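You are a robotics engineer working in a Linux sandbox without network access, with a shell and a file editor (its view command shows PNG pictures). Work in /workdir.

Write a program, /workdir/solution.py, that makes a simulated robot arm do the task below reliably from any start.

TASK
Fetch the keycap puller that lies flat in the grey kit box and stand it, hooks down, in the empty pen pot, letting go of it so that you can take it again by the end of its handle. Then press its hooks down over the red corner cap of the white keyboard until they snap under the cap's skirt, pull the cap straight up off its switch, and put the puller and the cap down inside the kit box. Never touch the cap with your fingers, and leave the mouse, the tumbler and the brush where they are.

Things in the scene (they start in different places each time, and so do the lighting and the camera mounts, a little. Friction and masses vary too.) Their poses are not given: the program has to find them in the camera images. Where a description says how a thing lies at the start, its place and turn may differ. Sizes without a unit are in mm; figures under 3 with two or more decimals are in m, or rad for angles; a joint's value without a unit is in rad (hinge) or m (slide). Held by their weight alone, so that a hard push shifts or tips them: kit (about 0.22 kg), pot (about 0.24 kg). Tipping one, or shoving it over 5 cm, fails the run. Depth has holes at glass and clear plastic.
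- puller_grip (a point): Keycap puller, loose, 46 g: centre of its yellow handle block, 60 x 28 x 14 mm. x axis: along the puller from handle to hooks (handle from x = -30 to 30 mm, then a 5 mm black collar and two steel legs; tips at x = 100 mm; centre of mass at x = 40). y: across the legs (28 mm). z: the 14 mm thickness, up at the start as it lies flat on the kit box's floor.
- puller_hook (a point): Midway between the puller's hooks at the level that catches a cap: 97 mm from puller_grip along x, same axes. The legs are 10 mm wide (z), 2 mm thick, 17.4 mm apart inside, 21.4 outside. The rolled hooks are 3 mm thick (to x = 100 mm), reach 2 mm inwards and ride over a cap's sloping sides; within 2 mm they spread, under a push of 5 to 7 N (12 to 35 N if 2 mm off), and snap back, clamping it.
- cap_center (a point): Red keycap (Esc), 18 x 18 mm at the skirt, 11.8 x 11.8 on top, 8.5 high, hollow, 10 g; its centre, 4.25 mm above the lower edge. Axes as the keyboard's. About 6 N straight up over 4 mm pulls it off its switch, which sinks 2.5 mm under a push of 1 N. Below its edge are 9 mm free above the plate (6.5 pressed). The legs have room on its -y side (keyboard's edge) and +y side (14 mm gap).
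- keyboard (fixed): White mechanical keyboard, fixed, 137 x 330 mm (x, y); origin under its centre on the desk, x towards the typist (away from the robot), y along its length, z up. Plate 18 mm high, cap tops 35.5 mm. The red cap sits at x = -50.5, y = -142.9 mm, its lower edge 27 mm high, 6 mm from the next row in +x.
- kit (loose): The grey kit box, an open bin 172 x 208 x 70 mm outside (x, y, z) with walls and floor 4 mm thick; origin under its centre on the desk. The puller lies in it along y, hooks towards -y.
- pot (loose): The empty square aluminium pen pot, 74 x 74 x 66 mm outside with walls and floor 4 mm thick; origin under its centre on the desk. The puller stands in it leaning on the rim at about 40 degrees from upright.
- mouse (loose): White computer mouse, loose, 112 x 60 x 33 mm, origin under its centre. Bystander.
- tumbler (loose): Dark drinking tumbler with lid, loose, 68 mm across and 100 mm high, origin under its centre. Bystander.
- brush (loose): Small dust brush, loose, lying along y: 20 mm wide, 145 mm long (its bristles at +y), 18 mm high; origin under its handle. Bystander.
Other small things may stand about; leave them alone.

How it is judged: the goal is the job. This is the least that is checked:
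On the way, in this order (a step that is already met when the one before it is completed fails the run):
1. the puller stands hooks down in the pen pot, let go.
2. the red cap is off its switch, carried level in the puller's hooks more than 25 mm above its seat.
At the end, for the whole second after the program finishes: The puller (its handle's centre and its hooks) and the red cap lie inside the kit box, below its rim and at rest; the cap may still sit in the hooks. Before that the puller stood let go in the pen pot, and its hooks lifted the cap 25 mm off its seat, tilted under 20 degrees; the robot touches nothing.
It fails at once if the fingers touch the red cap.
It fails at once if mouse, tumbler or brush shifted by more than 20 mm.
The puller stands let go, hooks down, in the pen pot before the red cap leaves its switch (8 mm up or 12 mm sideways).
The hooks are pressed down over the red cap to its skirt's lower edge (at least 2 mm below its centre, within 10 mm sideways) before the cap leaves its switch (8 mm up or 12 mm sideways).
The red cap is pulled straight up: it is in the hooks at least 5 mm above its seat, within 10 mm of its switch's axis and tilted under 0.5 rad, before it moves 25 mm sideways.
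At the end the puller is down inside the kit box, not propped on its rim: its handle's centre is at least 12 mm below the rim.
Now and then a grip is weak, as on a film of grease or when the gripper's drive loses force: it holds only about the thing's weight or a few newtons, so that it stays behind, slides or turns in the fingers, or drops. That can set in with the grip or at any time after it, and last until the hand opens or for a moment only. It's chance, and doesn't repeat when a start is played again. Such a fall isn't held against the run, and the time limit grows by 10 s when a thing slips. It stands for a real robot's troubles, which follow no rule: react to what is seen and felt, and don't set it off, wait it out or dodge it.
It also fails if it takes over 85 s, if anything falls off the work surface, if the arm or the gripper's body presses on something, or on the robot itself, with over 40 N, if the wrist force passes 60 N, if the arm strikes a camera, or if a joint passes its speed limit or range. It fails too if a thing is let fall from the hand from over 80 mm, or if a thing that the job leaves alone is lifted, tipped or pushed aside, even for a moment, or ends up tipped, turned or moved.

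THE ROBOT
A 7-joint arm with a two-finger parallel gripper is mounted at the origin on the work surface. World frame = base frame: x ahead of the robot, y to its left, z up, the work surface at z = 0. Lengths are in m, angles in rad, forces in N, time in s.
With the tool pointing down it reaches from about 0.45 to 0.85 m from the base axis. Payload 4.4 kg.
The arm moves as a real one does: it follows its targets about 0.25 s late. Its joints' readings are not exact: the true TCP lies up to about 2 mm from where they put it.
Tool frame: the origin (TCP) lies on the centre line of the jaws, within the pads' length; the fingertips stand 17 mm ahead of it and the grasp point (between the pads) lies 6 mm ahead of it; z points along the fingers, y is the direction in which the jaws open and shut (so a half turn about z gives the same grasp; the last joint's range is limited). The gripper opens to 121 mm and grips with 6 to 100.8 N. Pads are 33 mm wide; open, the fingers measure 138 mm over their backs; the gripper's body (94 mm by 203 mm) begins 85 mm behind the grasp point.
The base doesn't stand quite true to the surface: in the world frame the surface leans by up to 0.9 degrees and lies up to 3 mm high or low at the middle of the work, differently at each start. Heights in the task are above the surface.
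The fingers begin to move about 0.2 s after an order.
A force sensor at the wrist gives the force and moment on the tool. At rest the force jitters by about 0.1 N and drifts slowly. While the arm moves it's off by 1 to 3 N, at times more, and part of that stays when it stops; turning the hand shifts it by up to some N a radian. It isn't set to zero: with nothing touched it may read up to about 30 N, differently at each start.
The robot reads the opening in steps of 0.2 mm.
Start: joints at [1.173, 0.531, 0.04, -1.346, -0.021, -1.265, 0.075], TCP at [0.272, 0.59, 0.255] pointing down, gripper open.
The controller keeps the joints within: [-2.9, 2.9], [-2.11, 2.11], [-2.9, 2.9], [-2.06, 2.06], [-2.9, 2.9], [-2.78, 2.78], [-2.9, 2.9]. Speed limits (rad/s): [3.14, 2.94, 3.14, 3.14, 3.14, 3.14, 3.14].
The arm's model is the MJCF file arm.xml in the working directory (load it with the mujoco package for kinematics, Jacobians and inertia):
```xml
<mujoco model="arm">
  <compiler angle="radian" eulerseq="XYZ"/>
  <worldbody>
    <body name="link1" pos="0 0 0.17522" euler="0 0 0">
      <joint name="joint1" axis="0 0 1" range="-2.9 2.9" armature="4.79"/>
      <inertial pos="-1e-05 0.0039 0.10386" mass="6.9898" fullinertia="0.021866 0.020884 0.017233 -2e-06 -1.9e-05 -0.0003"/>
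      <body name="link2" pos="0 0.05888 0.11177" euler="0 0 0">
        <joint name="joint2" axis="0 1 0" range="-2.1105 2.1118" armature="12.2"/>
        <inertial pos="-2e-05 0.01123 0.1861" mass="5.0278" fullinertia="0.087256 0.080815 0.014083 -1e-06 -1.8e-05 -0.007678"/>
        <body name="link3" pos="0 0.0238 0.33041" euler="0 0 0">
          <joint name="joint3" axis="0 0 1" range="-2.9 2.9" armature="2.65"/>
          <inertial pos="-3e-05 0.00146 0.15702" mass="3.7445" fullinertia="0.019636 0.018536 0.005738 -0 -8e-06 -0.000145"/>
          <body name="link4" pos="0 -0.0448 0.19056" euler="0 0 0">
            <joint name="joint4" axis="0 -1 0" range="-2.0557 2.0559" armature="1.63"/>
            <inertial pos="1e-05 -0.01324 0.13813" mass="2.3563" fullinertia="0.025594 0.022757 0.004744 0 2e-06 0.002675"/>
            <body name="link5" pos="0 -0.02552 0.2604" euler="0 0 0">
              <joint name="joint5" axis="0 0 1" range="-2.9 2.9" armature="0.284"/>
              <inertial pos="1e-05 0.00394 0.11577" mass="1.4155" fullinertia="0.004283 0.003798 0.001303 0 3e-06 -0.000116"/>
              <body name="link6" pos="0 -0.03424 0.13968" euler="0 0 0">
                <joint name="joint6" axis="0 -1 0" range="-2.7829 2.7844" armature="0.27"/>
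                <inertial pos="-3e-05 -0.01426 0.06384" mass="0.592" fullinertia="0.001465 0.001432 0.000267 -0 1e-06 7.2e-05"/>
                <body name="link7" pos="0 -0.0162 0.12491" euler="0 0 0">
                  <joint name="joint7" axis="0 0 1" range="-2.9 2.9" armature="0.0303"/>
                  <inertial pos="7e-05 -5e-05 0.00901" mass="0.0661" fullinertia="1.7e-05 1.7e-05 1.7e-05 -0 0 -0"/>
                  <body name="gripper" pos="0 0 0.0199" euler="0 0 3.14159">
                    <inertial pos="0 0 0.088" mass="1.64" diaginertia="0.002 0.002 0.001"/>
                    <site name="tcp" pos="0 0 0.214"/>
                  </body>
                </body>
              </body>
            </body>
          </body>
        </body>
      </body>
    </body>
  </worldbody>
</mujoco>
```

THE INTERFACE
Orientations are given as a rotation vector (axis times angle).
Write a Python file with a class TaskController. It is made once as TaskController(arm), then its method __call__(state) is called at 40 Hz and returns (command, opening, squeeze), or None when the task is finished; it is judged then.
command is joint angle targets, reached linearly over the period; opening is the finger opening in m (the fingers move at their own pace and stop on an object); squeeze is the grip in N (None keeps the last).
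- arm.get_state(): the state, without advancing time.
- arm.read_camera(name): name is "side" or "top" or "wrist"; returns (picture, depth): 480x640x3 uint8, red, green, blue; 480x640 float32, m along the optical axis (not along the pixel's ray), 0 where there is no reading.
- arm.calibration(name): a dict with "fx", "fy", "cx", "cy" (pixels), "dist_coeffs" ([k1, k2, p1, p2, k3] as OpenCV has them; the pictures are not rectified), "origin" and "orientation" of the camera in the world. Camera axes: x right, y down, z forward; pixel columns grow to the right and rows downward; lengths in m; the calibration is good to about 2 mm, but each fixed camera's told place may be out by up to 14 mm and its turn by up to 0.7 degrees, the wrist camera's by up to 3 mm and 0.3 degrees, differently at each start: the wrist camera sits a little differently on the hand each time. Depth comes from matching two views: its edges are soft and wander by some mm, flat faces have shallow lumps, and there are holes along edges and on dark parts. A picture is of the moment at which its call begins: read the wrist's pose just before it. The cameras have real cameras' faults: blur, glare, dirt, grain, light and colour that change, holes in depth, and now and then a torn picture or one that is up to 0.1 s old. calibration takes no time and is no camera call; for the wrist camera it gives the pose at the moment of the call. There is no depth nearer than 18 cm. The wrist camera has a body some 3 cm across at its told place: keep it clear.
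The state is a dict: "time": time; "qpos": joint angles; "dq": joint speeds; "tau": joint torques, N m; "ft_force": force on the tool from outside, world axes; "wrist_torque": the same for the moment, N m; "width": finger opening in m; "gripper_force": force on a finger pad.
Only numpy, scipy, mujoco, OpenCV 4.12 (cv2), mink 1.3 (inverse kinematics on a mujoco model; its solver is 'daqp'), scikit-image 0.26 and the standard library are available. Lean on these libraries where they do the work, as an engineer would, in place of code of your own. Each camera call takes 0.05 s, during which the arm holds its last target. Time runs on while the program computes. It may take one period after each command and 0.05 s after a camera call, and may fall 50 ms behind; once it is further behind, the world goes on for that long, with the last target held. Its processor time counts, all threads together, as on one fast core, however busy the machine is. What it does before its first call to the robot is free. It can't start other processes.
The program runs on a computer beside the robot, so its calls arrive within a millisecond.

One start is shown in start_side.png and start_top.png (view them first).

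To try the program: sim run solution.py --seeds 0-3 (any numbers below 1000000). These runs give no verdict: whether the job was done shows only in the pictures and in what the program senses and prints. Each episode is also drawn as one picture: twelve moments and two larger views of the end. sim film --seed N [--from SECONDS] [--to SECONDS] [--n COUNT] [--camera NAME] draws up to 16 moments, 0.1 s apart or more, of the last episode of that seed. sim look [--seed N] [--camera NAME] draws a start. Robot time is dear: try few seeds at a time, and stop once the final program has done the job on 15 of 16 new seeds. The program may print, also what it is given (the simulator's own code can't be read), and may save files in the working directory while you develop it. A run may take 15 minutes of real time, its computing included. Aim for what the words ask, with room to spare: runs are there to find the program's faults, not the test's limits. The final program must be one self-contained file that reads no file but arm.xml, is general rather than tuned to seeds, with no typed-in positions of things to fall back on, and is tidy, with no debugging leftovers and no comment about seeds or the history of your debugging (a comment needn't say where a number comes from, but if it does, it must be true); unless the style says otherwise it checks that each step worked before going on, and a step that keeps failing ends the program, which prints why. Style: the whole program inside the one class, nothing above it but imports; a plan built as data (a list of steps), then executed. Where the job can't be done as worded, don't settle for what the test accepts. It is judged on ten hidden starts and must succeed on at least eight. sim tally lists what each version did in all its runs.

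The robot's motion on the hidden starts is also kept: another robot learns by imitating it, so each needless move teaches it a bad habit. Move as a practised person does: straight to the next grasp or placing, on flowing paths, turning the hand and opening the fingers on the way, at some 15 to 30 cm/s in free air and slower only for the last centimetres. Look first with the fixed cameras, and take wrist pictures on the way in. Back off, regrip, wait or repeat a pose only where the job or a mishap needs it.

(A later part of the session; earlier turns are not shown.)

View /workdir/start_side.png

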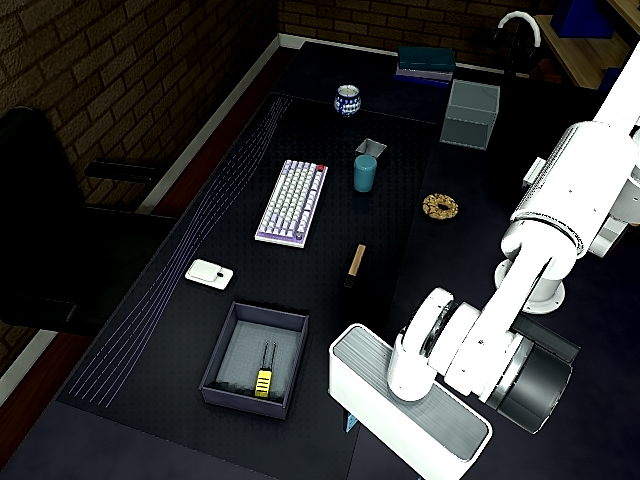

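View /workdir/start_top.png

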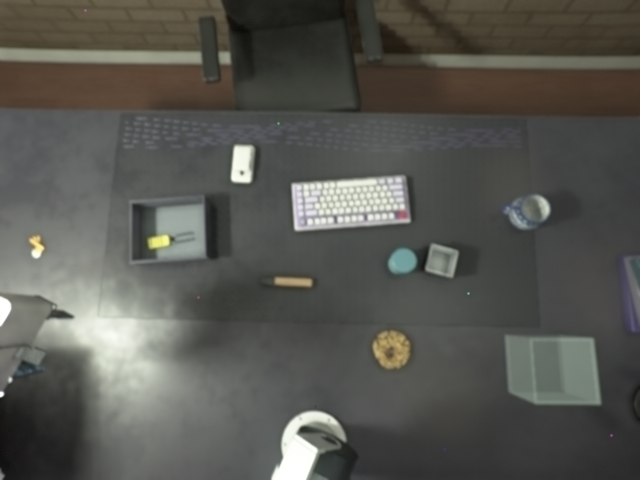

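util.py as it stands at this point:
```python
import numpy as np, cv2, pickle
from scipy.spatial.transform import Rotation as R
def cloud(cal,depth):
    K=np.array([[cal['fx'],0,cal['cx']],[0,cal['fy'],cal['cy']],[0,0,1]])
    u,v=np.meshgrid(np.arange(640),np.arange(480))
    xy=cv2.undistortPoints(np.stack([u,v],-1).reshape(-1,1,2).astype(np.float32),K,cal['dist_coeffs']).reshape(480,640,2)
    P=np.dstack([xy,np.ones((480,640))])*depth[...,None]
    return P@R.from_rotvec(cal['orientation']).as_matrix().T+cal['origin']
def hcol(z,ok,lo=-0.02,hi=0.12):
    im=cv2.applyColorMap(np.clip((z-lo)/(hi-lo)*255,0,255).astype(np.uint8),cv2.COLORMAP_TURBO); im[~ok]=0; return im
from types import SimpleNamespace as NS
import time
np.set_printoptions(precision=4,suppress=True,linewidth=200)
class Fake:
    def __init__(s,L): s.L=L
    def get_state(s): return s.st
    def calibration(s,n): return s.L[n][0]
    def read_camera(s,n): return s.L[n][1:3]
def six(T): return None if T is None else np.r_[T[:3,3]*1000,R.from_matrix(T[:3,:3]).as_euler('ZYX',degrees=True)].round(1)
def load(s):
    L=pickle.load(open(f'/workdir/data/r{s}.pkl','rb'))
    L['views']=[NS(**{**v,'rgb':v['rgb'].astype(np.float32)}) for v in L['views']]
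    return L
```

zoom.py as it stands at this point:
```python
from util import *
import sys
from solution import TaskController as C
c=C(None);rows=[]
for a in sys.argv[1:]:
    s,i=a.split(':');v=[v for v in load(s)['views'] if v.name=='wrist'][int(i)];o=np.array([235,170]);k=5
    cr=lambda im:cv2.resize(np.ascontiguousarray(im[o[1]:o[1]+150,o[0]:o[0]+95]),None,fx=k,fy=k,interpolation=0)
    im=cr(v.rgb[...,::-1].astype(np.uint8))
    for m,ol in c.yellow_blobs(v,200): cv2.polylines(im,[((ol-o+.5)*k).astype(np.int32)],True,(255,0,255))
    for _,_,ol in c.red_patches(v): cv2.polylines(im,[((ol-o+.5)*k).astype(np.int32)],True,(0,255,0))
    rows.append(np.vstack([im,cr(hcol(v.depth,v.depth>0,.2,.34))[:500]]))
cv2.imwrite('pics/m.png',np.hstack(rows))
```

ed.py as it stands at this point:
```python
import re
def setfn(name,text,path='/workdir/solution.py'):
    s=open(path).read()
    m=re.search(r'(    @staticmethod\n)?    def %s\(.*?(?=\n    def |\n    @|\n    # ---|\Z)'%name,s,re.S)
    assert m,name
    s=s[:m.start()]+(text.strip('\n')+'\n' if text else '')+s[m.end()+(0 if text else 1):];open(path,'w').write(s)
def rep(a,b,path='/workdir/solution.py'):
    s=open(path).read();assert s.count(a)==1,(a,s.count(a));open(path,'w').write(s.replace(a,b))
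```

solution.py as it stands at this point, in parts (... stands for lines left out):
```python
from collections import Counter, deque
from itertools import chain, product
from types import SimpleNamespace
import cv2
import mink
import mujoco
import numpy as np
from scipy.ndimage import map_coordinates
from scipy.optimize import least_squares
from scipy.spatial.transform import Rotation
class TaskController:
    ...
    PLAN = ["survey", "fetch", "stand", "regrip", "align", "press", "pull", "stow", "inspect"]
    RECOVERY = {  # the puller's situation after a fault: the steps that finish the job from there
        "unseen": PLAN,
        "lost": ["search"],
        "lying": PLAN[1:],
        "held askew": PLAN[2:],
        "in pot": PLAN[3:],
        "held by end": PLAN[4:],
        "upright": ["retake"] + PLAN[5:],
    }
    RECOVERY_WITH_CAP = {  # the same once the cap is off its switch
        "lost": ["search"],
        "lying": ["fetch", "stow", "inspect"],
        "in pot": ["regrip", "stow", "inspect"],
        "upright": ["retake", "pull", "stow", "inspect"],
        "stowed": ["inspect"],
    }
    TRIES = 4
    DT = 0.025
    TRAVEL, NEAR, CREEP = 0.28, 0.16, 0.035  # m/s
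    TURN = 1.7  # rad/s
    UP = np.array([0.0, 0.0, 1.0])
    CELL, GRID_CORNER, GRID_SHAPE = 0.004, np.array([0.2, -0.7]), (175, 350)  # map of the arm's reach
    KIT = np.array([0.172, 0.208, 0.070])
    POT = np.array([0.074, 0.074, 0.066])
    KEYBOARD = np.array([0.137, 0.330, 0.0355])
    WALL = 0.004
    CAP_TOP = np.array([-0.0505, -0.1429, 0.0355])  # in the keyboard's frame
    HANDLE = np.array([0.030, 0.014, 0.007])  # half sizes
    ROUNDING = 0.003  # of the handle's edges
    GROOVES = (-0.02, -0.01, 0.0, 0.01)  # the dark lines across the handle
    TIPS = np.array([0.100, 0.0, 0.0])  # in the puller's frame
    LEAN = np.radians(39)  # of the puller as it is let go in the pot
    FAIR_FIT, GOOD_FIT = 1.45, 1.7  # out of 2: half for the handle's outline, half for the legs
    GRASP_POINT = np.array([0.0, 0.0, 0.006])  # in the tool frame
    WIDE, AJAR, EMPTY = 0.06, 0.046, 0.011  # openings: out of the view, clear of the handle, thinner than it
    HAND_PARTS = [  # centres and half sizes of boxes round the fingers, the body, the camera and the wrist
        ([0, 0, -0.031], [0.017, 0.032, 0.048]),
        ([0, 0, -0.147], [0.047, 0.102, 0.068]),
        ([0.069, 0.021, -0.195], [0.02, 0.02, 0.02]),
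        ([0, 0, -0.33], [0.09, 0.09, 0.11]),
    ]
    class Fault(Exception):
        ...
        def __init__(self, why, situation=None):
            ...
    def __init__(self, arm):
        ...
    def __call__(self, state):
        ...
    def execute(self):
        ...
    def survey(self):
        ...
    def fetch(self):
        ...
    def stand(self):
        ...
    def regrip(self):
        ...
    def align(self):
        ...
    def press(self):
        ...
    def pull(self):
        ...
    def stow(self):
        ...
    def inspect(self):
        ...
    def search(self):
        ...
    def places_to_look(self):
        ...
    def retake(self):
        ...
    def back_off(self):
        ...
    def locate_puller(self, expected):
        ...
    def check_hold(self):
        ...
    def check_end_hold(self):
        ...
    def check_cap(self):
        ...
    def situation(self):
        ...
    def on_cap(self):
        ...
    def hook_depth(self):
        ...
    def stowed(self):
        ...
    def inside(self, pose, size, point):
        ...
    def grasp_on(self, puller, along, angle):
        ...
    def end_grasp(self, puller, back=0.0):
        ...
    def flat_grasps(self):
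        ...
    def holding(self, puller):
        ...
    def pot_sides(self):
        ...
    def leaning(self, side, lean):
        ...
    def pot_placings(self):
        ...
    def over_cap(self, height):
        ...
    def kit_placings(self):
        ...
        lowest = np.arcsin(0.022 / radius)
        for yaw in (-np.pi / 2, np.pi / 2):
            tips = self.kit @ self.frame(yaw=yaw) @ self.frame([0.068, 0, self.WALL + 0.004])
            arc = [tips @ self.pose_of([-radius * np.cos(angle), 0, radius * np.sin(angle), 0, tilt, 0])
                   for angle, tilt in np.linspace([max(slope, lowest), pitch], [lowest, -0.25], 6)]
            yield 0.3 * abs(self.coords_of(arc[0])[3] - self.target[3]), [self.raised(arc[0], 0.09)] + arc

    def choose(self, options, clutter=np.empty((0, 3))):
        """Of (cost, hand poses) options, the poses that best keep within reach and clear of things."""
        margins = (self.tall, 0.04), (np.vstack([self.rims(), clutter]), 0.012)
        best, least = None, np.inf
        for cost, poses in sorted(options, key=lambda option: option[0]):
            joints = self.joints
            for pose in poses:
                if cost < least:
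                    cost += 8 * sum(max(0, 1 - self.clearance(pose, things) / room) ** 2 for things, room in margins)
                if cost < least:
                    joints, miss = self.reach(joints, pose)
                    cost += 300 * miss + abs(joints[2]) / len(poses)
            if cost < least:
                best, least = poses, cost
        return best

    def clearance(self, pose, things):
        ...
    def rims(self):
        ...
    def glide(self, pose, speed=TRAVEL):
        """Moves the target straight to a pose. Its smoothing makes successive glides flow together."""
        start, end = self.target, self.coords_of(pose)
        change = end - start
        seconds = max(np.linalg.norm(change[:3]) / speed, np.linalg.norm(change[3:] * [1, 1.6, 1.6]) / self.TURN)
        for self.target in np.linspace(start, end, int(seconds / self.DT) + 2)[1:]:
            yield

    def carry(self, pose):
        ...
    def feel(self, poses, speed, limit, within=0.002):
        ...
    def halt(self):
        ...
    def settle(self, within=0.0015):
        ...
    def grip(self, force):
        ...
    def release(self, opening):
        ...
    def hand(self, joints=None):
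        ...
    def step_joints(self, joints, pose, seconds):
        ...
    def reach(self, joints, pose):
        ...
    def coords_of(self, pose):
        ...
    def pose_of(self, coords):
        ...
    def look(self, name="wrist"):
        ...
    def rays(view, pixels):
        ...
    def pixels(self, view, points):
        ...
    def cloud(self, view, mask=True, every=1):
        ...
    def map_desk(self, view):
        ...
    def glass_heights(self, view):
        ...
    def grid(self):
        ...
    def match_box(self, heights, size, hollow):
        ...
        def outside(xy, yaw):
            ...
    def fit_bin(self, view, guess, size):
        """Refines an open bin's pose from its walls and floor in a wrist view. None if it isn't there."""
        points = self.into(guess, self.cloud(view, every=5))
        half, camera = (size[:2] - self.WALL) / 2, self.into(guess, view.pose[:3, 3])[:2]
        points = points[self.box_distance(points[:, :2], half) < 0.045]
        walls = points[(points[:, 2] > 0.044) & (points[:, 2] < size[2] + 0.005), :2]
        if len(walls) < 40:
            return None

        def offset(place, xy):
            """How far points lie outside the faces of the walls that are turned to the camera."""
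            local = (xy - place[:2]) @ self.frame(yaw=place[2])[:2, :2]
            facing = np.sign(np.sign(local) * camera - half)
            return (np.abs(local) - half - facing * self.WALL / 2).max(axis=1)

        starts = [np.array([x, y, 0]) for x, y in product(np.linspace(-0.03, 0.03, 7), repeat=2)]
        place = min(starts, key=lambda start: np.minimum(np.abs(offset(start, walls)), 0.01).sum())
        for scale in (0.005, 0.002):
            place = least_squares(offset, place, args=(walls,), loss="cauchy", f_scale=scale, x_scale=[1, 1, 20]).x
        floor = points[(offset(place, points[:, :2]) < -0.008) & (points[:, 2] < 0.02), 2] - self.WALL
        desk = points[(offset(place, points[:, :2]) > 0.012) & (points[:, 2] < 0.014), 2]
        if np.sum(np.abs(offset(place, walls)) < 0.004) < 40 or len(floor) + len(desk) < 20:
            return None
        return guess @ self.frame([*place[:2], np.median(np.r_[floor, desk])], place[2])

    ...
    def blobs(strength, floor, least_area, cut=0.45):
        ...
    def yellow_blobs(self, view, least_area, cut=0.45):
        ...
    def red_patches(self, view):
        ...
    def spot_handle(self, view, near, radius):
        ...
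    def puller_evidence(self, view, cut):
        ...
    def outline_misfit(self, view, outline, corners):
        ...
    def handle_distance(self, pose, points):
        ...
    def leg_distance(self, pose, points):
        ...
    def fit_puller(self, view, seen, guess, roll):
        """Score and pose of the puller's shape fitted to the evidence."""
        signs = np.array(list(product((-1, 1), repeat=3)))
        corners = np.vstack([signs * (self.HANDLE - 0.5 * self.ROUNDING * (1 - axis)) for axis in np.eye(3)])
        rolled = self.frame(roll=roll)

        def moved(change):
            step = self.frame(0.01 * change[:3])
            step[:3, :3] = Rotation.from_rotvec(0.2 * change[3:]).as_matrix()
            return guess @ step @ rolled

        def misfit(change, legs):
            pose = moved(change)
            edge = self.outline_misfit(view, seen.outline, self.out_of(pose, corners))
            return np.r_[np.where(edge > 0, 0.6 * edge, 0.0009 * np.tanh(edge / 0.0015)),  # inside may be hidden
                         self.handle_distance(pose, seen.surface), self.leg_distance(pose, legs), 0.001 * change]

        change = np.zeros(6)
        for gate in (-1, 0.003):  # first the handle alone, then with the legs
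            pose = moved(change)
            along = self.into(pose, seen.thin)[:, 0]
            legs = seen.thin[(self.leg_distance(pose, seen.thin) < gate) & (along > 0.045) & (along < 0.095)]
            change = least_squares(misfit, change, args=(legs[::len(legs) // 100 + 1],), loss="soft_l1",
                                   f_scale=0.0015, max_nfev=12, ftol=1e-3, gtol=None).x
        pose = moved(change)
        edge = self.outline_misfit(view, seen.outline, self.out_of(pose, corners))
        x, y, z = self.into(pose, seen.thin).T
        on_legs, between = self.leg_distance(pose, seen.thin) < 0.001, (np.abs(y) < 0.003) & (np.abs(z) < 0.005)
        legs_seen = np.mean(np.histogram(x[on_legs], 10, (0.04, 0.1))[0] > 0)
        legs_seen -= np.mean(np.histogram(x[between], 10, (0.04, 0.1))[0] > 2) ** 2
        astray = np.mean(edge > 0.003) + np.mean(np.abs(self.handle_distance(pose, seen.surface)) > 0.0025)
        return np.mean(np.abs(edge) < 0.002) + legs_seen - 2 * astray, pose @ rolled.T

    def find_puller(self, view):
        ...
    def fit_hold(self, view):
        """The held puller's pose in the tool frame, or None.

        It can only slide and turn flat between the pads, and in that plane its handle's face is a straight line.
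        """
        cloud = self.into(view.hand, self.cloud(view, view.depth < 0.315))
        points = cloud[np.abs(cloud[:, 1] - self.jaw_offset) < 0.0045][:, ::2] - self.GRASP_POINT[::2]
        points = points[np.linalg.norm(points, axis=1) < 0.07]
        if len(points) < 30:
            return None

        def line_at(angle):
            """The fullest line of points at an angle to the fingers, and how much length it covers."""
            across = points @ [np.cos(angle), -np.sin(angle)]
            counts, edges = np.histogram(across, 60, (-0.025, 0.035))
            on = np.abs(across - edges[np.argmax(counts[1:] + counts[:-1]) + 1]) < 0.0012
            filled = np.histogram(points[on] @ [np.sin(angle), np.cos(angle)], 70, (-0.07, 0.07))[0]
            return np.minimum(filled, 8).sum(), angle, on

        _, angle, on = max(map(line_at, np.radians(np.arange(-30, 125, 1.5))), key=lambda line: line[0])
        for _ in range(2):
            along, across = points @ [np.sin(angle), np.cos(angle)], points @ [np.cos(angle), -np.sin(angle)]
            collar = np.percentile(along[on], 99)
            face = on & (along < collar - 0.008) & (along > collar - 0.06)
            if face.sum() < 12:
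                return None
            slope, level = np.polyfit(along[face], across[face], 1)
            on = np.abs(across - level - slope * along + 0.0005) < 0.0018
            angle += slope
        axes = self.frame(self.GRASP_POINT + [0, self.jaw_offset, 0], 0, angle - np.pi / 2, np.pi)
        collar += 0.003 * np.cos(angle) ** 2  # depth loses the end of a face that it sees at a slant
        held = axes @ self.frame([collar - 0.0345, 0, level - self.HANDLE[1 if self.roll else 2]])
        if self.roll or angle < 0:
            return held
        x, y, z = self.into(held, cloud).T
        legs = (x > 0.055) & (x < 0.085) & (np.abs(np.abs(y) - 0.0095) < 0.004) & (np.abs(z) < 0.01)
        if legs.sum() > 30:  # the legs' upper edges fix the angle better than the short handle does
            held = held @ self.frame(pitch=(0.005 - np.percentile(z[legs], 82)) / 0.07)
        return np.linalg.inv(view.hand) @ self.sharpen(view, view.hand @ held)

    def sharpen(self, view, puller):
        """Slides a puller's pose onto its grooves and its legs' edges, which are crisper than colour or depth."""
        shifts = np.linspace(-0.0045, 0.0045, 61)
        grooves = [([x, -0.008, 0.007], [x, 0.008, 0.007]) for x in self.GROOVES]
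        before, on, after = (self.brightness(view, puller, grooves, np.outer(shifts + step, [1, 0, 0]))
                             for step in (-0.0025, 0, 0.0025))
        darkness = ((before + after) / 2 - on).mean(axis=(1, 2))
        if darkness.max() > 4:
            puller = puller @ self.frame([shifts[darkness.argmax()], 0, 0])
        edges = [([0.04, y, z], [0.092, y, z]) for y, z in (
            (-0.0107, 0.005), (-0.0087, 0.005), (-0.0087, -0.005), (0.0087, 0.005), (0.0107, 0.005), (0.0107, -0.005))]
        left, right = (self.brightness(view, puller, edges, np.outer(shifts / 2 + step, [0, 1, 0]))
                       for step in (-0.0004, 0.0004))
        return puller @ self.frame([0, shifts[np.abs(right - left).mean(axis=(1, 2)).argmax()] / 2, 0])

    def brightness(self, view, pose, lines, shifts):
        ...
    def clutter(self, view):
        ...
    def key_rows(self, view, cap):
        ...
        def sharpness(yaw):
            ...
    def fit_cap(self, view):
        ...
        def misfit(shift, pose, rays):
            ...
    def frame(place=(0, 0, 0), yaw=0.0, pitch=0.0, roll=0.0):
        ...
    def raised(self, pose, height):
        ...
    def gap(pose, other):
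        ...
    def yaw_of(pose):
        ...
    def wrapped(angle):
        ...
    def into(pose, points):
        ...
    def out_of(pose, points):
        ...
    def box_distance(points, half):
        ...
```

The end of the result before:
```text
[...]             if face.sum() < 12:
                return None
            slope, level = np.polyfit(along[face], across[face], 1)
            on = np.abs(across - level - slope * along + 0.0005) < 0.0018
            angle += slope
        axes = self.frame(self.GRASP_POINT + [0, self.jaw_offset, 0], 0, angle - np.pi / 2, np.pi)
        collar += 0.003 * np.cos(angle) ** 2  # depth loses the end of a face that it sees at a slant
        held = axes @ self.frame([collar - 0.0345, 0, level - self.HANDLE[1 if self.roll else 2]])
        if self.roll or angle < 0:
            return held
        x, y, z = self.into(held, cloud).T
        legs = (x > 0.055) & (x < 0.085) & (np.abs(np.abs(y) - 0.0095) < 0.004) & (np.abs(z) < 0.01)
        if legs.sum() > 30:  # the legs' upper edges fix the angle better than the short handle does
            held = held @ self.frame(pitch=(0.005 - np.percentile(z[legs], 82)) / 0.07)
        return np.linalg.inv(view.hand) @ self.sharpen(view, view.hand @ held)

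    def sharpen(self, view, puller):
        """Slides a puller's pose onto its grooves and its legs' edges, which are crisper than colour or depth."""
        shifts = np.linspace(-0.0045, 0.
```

```bash
cd /workdir; export OPENBLAS_NUM_THREADS=1; python - <<'E'
from util import *
from solution import TaskController as C
for s in '0 1 2 4 6d 7 8d 9 11 12 14'.split():
  out=[]
  for v in load(s)['views']:
    if v.name!='wrist' or v.ctx['held'] is None or v.step in('press','pull'): continue
    c=C(None);c.__dict__.update({k:x for k,x in v.ctx.items() if x is not None});h=c.fit_hold(v)
    if h is None: continue
    h0=h.copy();h0[1,3]=0;T=v.hand@h0
    x,y,z=c.into(T,c.cloud(v,v.depth<.315)).T;f=(x>.012)&(x<.028)&(abs(z-.006)<.003)&(abs(y)<.02)
    dep=-np.percentile(y[f],[3,97]).mean()
    sh=np.linspace(-.0045,.0045,61)
    def dark(a,b):
        L=[([.01,k*a,.007],[.01,k*b,.007]) for k in(-1,1)]
        p,o,n=(c.brightness(v,T,L,np.outer(sh,[0,1,0])+[d,0,0]) for d in(-.0025,0,.0025));return (1-2*o/(p+n+1)).mean(axis=(1,2))
    g=-sh[(dark(.0085,.011)-dark(.011,.0135)).argmax()]
    out.append('%s %.1f/%.1f/%.1f'%(v.step[:3],h[1,3]*1e3,dep*1e3,g*1e3))
  print(s,' | '.join(out[:8]))
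v=[v for v in load(9)['views'] if v.step=='fetch'][0];c=C(None);c.__dict__.update({k:x for k,x in v.ctx.items() if x is not None});c.find_puller(v);seen=next(c.puller_evidence(v,.45))
x,y,z=c.into(c.puller,seen.thin).T;b=(abs(y)<.003)&(abs(z)<.005)&(x>.04)&(x<.1);print(b.sum(),z[b].round(4)[:20],np.histogram(x[c.leg_distance(c.puller,seen.thin)<.001],10,(.04,.1))[0],np.mean(abs(c.handle_distance(c.puller,seen.surface))>.0025))
E
python zoom.py 9:0 12:7 14:2
```

View /workdir/pics/m.png

```text
0 sta 0.5/0.2/0.9 | sta 0.6/0.1/3.9 | hoo 0.5/0.8/4.5 | hoo 0.4/0.8/0.1 | hoo 0.5/0.7/0.1 | hoo 0.2/0.9/0.1 | sto 0.5/0.7/4.5 | sto 0.5/0.9/-0.0
1 sta -0.1/-1.2/-0.9 | ali -1.3/-1.8/4.2 | ali -1.3/-1.5/4.5 | sto -1.4/-1.5/-1.6
2 sta 2.3/1.7/-4.5 | ali 1.3/0.8/-3.4 | ali 1.3/1.0/4.0 | sto 3.3/1.0/3.9
4 sta -0.5/-0.7/-0.0 | ali -0.3/-0.1/2.5 | ali -0.3/-0.4/-0.6 | sto -0.2/-0.3/3.3
6d sta 0.7/0.8/1.1 | ali 1.0/0.8/2.9 | ali 0.8/1.1/1.2 | sto 2.2/0.6/-2.4
7 sta -1.1/-0.7/-0.4 | ali -0.5/-0.4/-3.0 | ali -0.6/-0.6/-0.0 | ali -0.5/-0.7/-0.0 | ali -0.6/-0.3/-0.3 | ali -0.5/-0.4/0.1 | sto -0.4/-0.6/-1.2
8d sta -0.1/-4.5/-0.7 | ali -0.3/-0.5/-1.5 | sta -0.2/-0.4/4.5 | ali -0.5/-0.5/-1.3 | sta -0.5/-0.6/-1.2 | ali -0.6/-0.7/4.5 | ali -0.7/-0.6/-0.7 | sto 1.3/-0.8/4.5
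9 sta 2.3/0.5/1.1 | ali 2.2/1.7/1.4 | ali 2.0/1.5/1.6 | sto 4.2/1.6/-0.3
11 sta -1.0/0.4/0.4 | ali 1.5/1.8/1.4 | ali 1.5/1.9/1.4 | sto 1.7/1.5/-4.5
12 sta 1.3/-0.4/0.3 | ali 1.0/0.4/-0.6 | ali 0.7/0.2/-0.6 | sto 2.8/0.1/0.4
14 sta 0.6/0.4/-2.2 | ali 0.7/0.6/0.4 | ali 0.8/0.7/0.7 | sto 2.8/0.8/4.0
56 [-0.0046 -0.004  -0.0045 -0.0039 -0.0042 -0.0048 -0.0046 -0.0049 -0.0046 -0.0047 -0.0043 -0.0046 -0.0045 -0.0047 -0.0037 -0.0045 -0.0049 -0.0049 -0.0048 -0.0046] [64 69 58 62 64 45 62 47 52 56] 0.0
```

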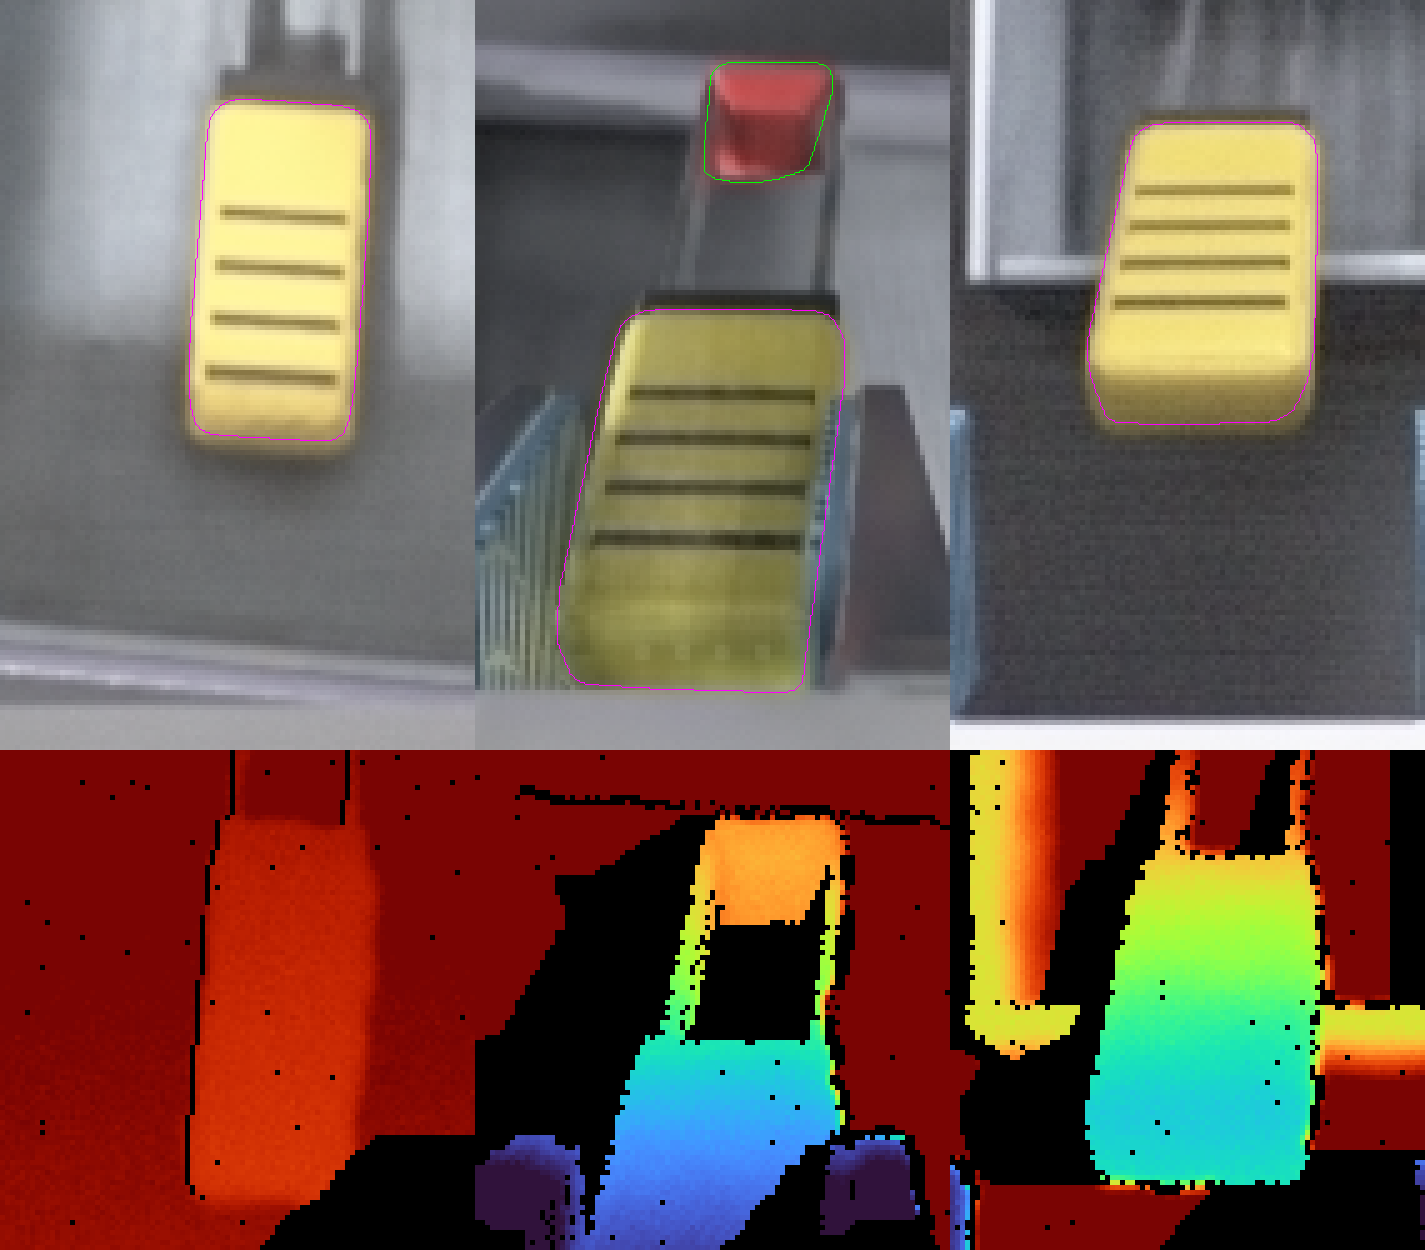

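```bash
cd /workdir; export OPENBLAS_NUM_THREADS=1; python - <<'E'
from ed import *
rep("(np.abs(y) < 0.003) & (np.abs(z) < 0.005)","np.hypot(2 * y, z - 0.006) < 0.007")
rep('''        if legs.sum() > 30:''','''        front = (x > 0.014) & (x < 0.028) & (np.abs(y) < 0.02) & (np.abs(z - 0.006) < 0.003)
        if front.sum() > 30:
            sides = np.percentile(y[front], [3, 97])
            if abs(np.ptp(sides) - 0.026) < 0.0025:
                held = held @ self.frame([0, sides.mean(), 0])
        if legs.sum() > 30:''')
rep('''        edges = [([0.04, y, z]''','''        shifts = np.linspace(-0.0008, 0.0008, 17)  # under half a leg's thickness, so that no edge passes for the next
        edges = [([0.04, y, z]''')
rep("shifts / 2 + step","shifts + step");rep(".argmax()] / 2, 0]",".argmax()], 0]")
rep('''        for self.target in np.linspace(start, end, int(seconds / self.DT) + 2)[1:]:
''','''        for target in np.linspace(start, end, int(seconds / self.DT) + 2)[1:]:
            self.target = target
''')
rep("def choose(self, options, clutter=np.empty((0, 3))):","def choose(self, options, *clutter):");rep("[self.rims(), clutter]","[self.rims(), *clutter]")
rep("from its walls and floor in a wrist view.","from its walls and floor.")
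E
python fits.py 0 1 2 4 7 8d 9 11 12 14 | python -c "
import sys,re
last=None
for l in sys.stdin:
    a=l.split()
    if a[0]!=last: print();print(a[0],end=': ');last=a[0]
    if 'free' in l: print(a[1][:3],max(eval(re.search(r'\[.*?\]',l).group()),default=None),end=' | ')
    elif 'tips' in l: print(a[1][:3],'y',re.search(r'tips \[(.*?)\]',l).group(1).split()[1],end=' | ')"; echo; awk 'length>120{print FNR}' solution.py; sed -n '/def sharpen/,$p' solution.py; sim run solution.py --seeds 100-103
```

```text

0: fet 1.84 | sta y 0.4 | sta y 0.6 | reg 1.98 | hoo y 0.6 | hoo y 0.4 | hoo y 0.5 | hoo y 0.1 | pul y 0.3 | sto y 0.5 | sto y 0.6 | sto 1.91 | 
1: fet 2.0 | sta y -0.3 | reg 1.99 | ali y -1.3 | ali y -1.3 | pre y -1.6 | pul y -1.4 | sto y -1.4 | ins 1.91 | 
2: fet 2.0 | sea 1.89 | fet 1.97 | sta y 2.5 | reg 1.97 | ali y 1.4 | ali y 1.3 | pre y 1.1 | pul y 1.1 | sto y 1.2 | ins 1.9 | 
4: fet 2.0 | sta y -0.5 | reg 1.99 | ali y -0.3 | ali y -0.3 | pre y -0.3 | pul y -0.5 | sto y -0.2 | ins 1.91 | 
7: fet 1.99 | sta y -1.1 | reg 1.93 | ali y -0.5 | ali y -0.5 | ali y -0.6 | ali y -0.5 | ali y -0.5 | pre y -0.5 | pul y -0.8 | sto y -0.4 | ins 1.92 | 
8d: fet 1.26 | fet 1.25 | fet 1.17 | sea 1.17 | sea 1.27 | sea 0.82 | sea 1.06 | sea 1.79 | fet 1.97 | sta y -0.1 | reg 1.98 | ali y -0.3 | sta y -0.3 | reg 1.99 | ali y -0.5 | sta y -0.5 | reg 1.91 | ali y -0.6 | ali y -0.7 | pre y -0.6 | pul y -0.8 | sto y -0.9 | ins 1.91 | 
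9: fet 1.84 | sta y 0.4 | reg 1.99 | ali y 2.3 | ali y 2. | pre y 1.9 | pul y 1.9 | sto y 2.2 | ins 1.9 | 
11: fet 2.0 | sta y -0.2 | reg 2.0 | ali y 1.5 | ali y 1.6 | pre y 1.5 | pul y 1.4 | sto y 1.7 | ins 1.91 | 
12: fet 2.0 | sta y -0.5 | reg 2.0 | ali y 1. | ali y 0.8 | pre y 0.6 | pul y 0.7 | sto y 1.1 | ins 1.91 | 
14: fet 1.99 | sta y 0.6 | reg 1.78 | ali y 0.7 | ali y 0.8 | pre y 0.8 | pul y 0.6 | sto y 1. | ins 1.91 | 
    def sharpen(self, view, puller):
        """Slides a puller's pose onto its grooves and its legs' edges, which are crisper than colour or depth."""
        shifts = np.linspace(-0.0045, 0.0045, 61)
        grooves = [([x, -0.008, 0.007], [x, 0.008, 0.007]) for x in self.GROOVES]
        before, on, after = (self.brightness(view, puller, grooves, np.outer(shifts + step, [1, 0, 0]))
                             for step in (-0.0025, 0, 0.0025))
        darkness = ((before + after) / 2 - on).mean(axis=(1, 2))
        if darkness.max() > 4:
            puller = puller @ self.frame([shifts[darkness.argmax()], 0, 0])
        shifts = np.linspace(-0.0008, 0.0008, 17)  # under half a leg's thickness, so that no edge passes for the next
        edges = [([0.04, y, z], [0.092, y, z]) for y, z in (
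            (-0.0107, 0.005), (-0.0087, 0.005), (-0.0087, -0.005), (0.0087, 0.005), (0.0107, 0.005), (0.0107, -0.005))]
        left, right = (self.brightness(view, puller, edges, np.outer(shifts + step, [0, 1, 0]))
                       for step in (-0.0004, 0.0004))
        return puller @ self.frame([0, shifts[np.abs(right - left).mean(axis=(1, 2)).argmax()], 0])

    def brightness(self, view, pose, lines, shifts):
        """Brightness along lines given in a pose's frame, indexed by shift, line and place on the line."""
        points = np.array([np.linspace(*line, 12) for line in lines]) + shifts[:, None, None]
        pixels = self.pixels(view, self.out_of(pose, points.reshape(-1, 3)))
        return map_coordinates(view.rgb[..., 1], pixels.T[::-1], order=1).reshape(points.shape[:3])

    def clutter(self, view):
        """Points on whatever rises beside the lying puller."""
        smooth = cv2.morphologyEx(view.depth, cv2.MORPH_GRADIENT, np.ones((3, 3))) < 0.012
        points = self.cloud(view, smooth, every=7)
        local = self.into(self.puller, points)
        beside = self.box_distance(local - [0.035, 0, 0], [0.065, 0.014, 0.014])
        beyond_hand = self.into(view.hand, points)[:, 2] > 0.03
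        return points[(beside > 0.004) & (beside < 0.15) & (local[:, 2] > 0) & beyond_hand]

    def key_rows(self, view, cap):
        """By how much the keyboard's rows are turned from a pose of the cap."""
        x, y = np.mgrid[-0.02:0.1:0.001, 0:0.16:0.003]
        pixels = self.pixels(view, self.out_of(cap, np.c_[x.ravel(), y.ravel(), np.zeros(x.size)]))
        flat = cv2.remap(view.rgb[..., 1], np.float32(pixels).reshape(*x.shape, 2), None, cv2.INTER_LINEAR,
                         borderMode=cv2.BORDER_REPLICATE)
        edges = np.gradient(flat, axis=0)

        def sharpness(yaw):
            shear = np.array([[1, 0, 0], [3 * np.tan(yaw), 1, 0]])
            return np.sum(cv2.warpAffine(edges, shear, edges.shape[::-1]).sum(axis=1) ** 2)

        return max(np.radians(np.arange(-7.9, 8, 0.2)), key=sharpness)

    def fit_cap(self, view):
        """Pose of the middle of the seated cap's top in a wrist view, or None."""
        shape = np.array([[x * half, y * half, z] for half, z in ((0.0059, 0), (0.009, -0.0085))
                          for x, y in product((-1, 1), repeat=2)])

        def misfit(shift, pose, rays):
            return 1000 * self.outline_misfit(view, rays, self.out_of(pose, shape + [*shift, 0]))

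        for middle, points, outline in self.red_patches(view):
            if np.linalg.norm(middle - self.cap[:3, 3]) > 0.06:
                continue
            pose, rays = self.frame(middle, self.yaw_of(self.cap)), self.rays(view, outline[::3])
            pose = pose @ self.frame(yaw=self.key_rows(view, pose))
            for _ in range(2):
                central = np.argsort(np.linalg.norm(points[:, :2] - pose[:2, 3], axis=1))[:len(points) // 4]
                pose[2, 3] = np.median(points[central, 2])
                fit = least_squares(misfit, np.zeros(2), args=(pose, rays), loss="soft_l1")
                pose = pose @ self.frame([*fit.x, 0])
            if np.median(np.abs(fit.fun)) < 1.2:
                return pose
        return None

    # ---------------------------------------------------------------- geometry

    @staticmethod
    def frame(place=(0, 0, 0), yaw=0.0, pitch=0.0, roll=0.0):
        pose = np.eye(4)
        pose[:3, 3] = place
        if yaw or pitch or roll:
            pose[:3, :3] = Rotation.from_euler("ZYX", [yaw, pitch, roll]).as_matrix()
        return pose

    def raised(self, pose, height):
        return self.frame(height * self.UP) @ pose

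    @staticmethod
    def gap(pose, other):
        """Distance between two poses, a turn counting as it would move the puller's tips."""
        return np.linalg.norm((pose - other)[:3] * [0.08, 0.08, 0.08, 1])

    @staticmethod
    def yaw_of(pose):
        return np.arctan2(pose[1, 0], pose[0, 0])

    @staticmethod
    def wrapped(angle):
        return (angle + np.pi) % (2 * np.pi) - np.pi

    @staticmethod
    def into(pose, points):
        return (points - pose[:3, 3]) @ pose[:3, :3]

    @staticmethod
    def out_of(pose, points):
        return points @ pose[:3, :3].T + pose[:3, 3]

    @staticmethod
    def box_distance(points, half):
        """Signed distance of points from a box centred on the origin."""
        excess = np.abs(points) - half
        return np.linalg.norm(np.maximum(excess, 0), axis=1) + np.minimum(excess.max(axis=1), 0)
seed 100: ran (26.07 s, 0.2 s of it while the program computed)
  peaks (forces smoothed over 0.04 s; joint_speed as a share of its limit): {'wrist_N': 5.08, 'joint_speed': 0.56}
  printed:
    Done: the puller and the cap lie in the kit box.
seed 101: ran (27.97 s, 0.17 s of it while the program computed)
  peaks (forces smoothed over 0.04 s; joint_speed as a share of its limit): {'wrist_N': 5.17, 'joint_speed': 0.63}
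  printed:
    Done: the puller and the cap lie in the kit box.
seed 102: ran (27.65 s, 0.23 s of it while the program computed)
  peaks (forces smoothed over 0.04 s; joint_speed as a share of its limit): {'wrist_N': 5.05, 'joint_speed': 0.54}
  printed:
    Done: the puller and the cap lie in the kit box.
seed 103: ran (32.67 s, 0.24 s of it while the program computed)
  peaks (forces smoothed over 0.04 s; joint_speed as a share of its limit): {'wrist_N': 5.06, 'joint_speed': 0.58}
  printed:
    18.4 s, 'pull': the hooks did not catch the cap; going on with 'align'.
    22.7 s, 'pull': the hooks did not catch the cap; going on with 'align'.
    27.0 s, 'pull': the hooks did not catch the cap; going on with 'align'.
    Giving up at 'pull': the hooks did not catch the cap.
seed 100 drawn, picture: /workdir/pics/film_32_100.png
seed 101 drawn, picture: /workdir/pics/film_32_101.png
seed 102 drawn, picture: /workdir/pics/film_32_102.png
seed 103 drawn, picture: /workdir/pics/film_32_103.png
4 run
```

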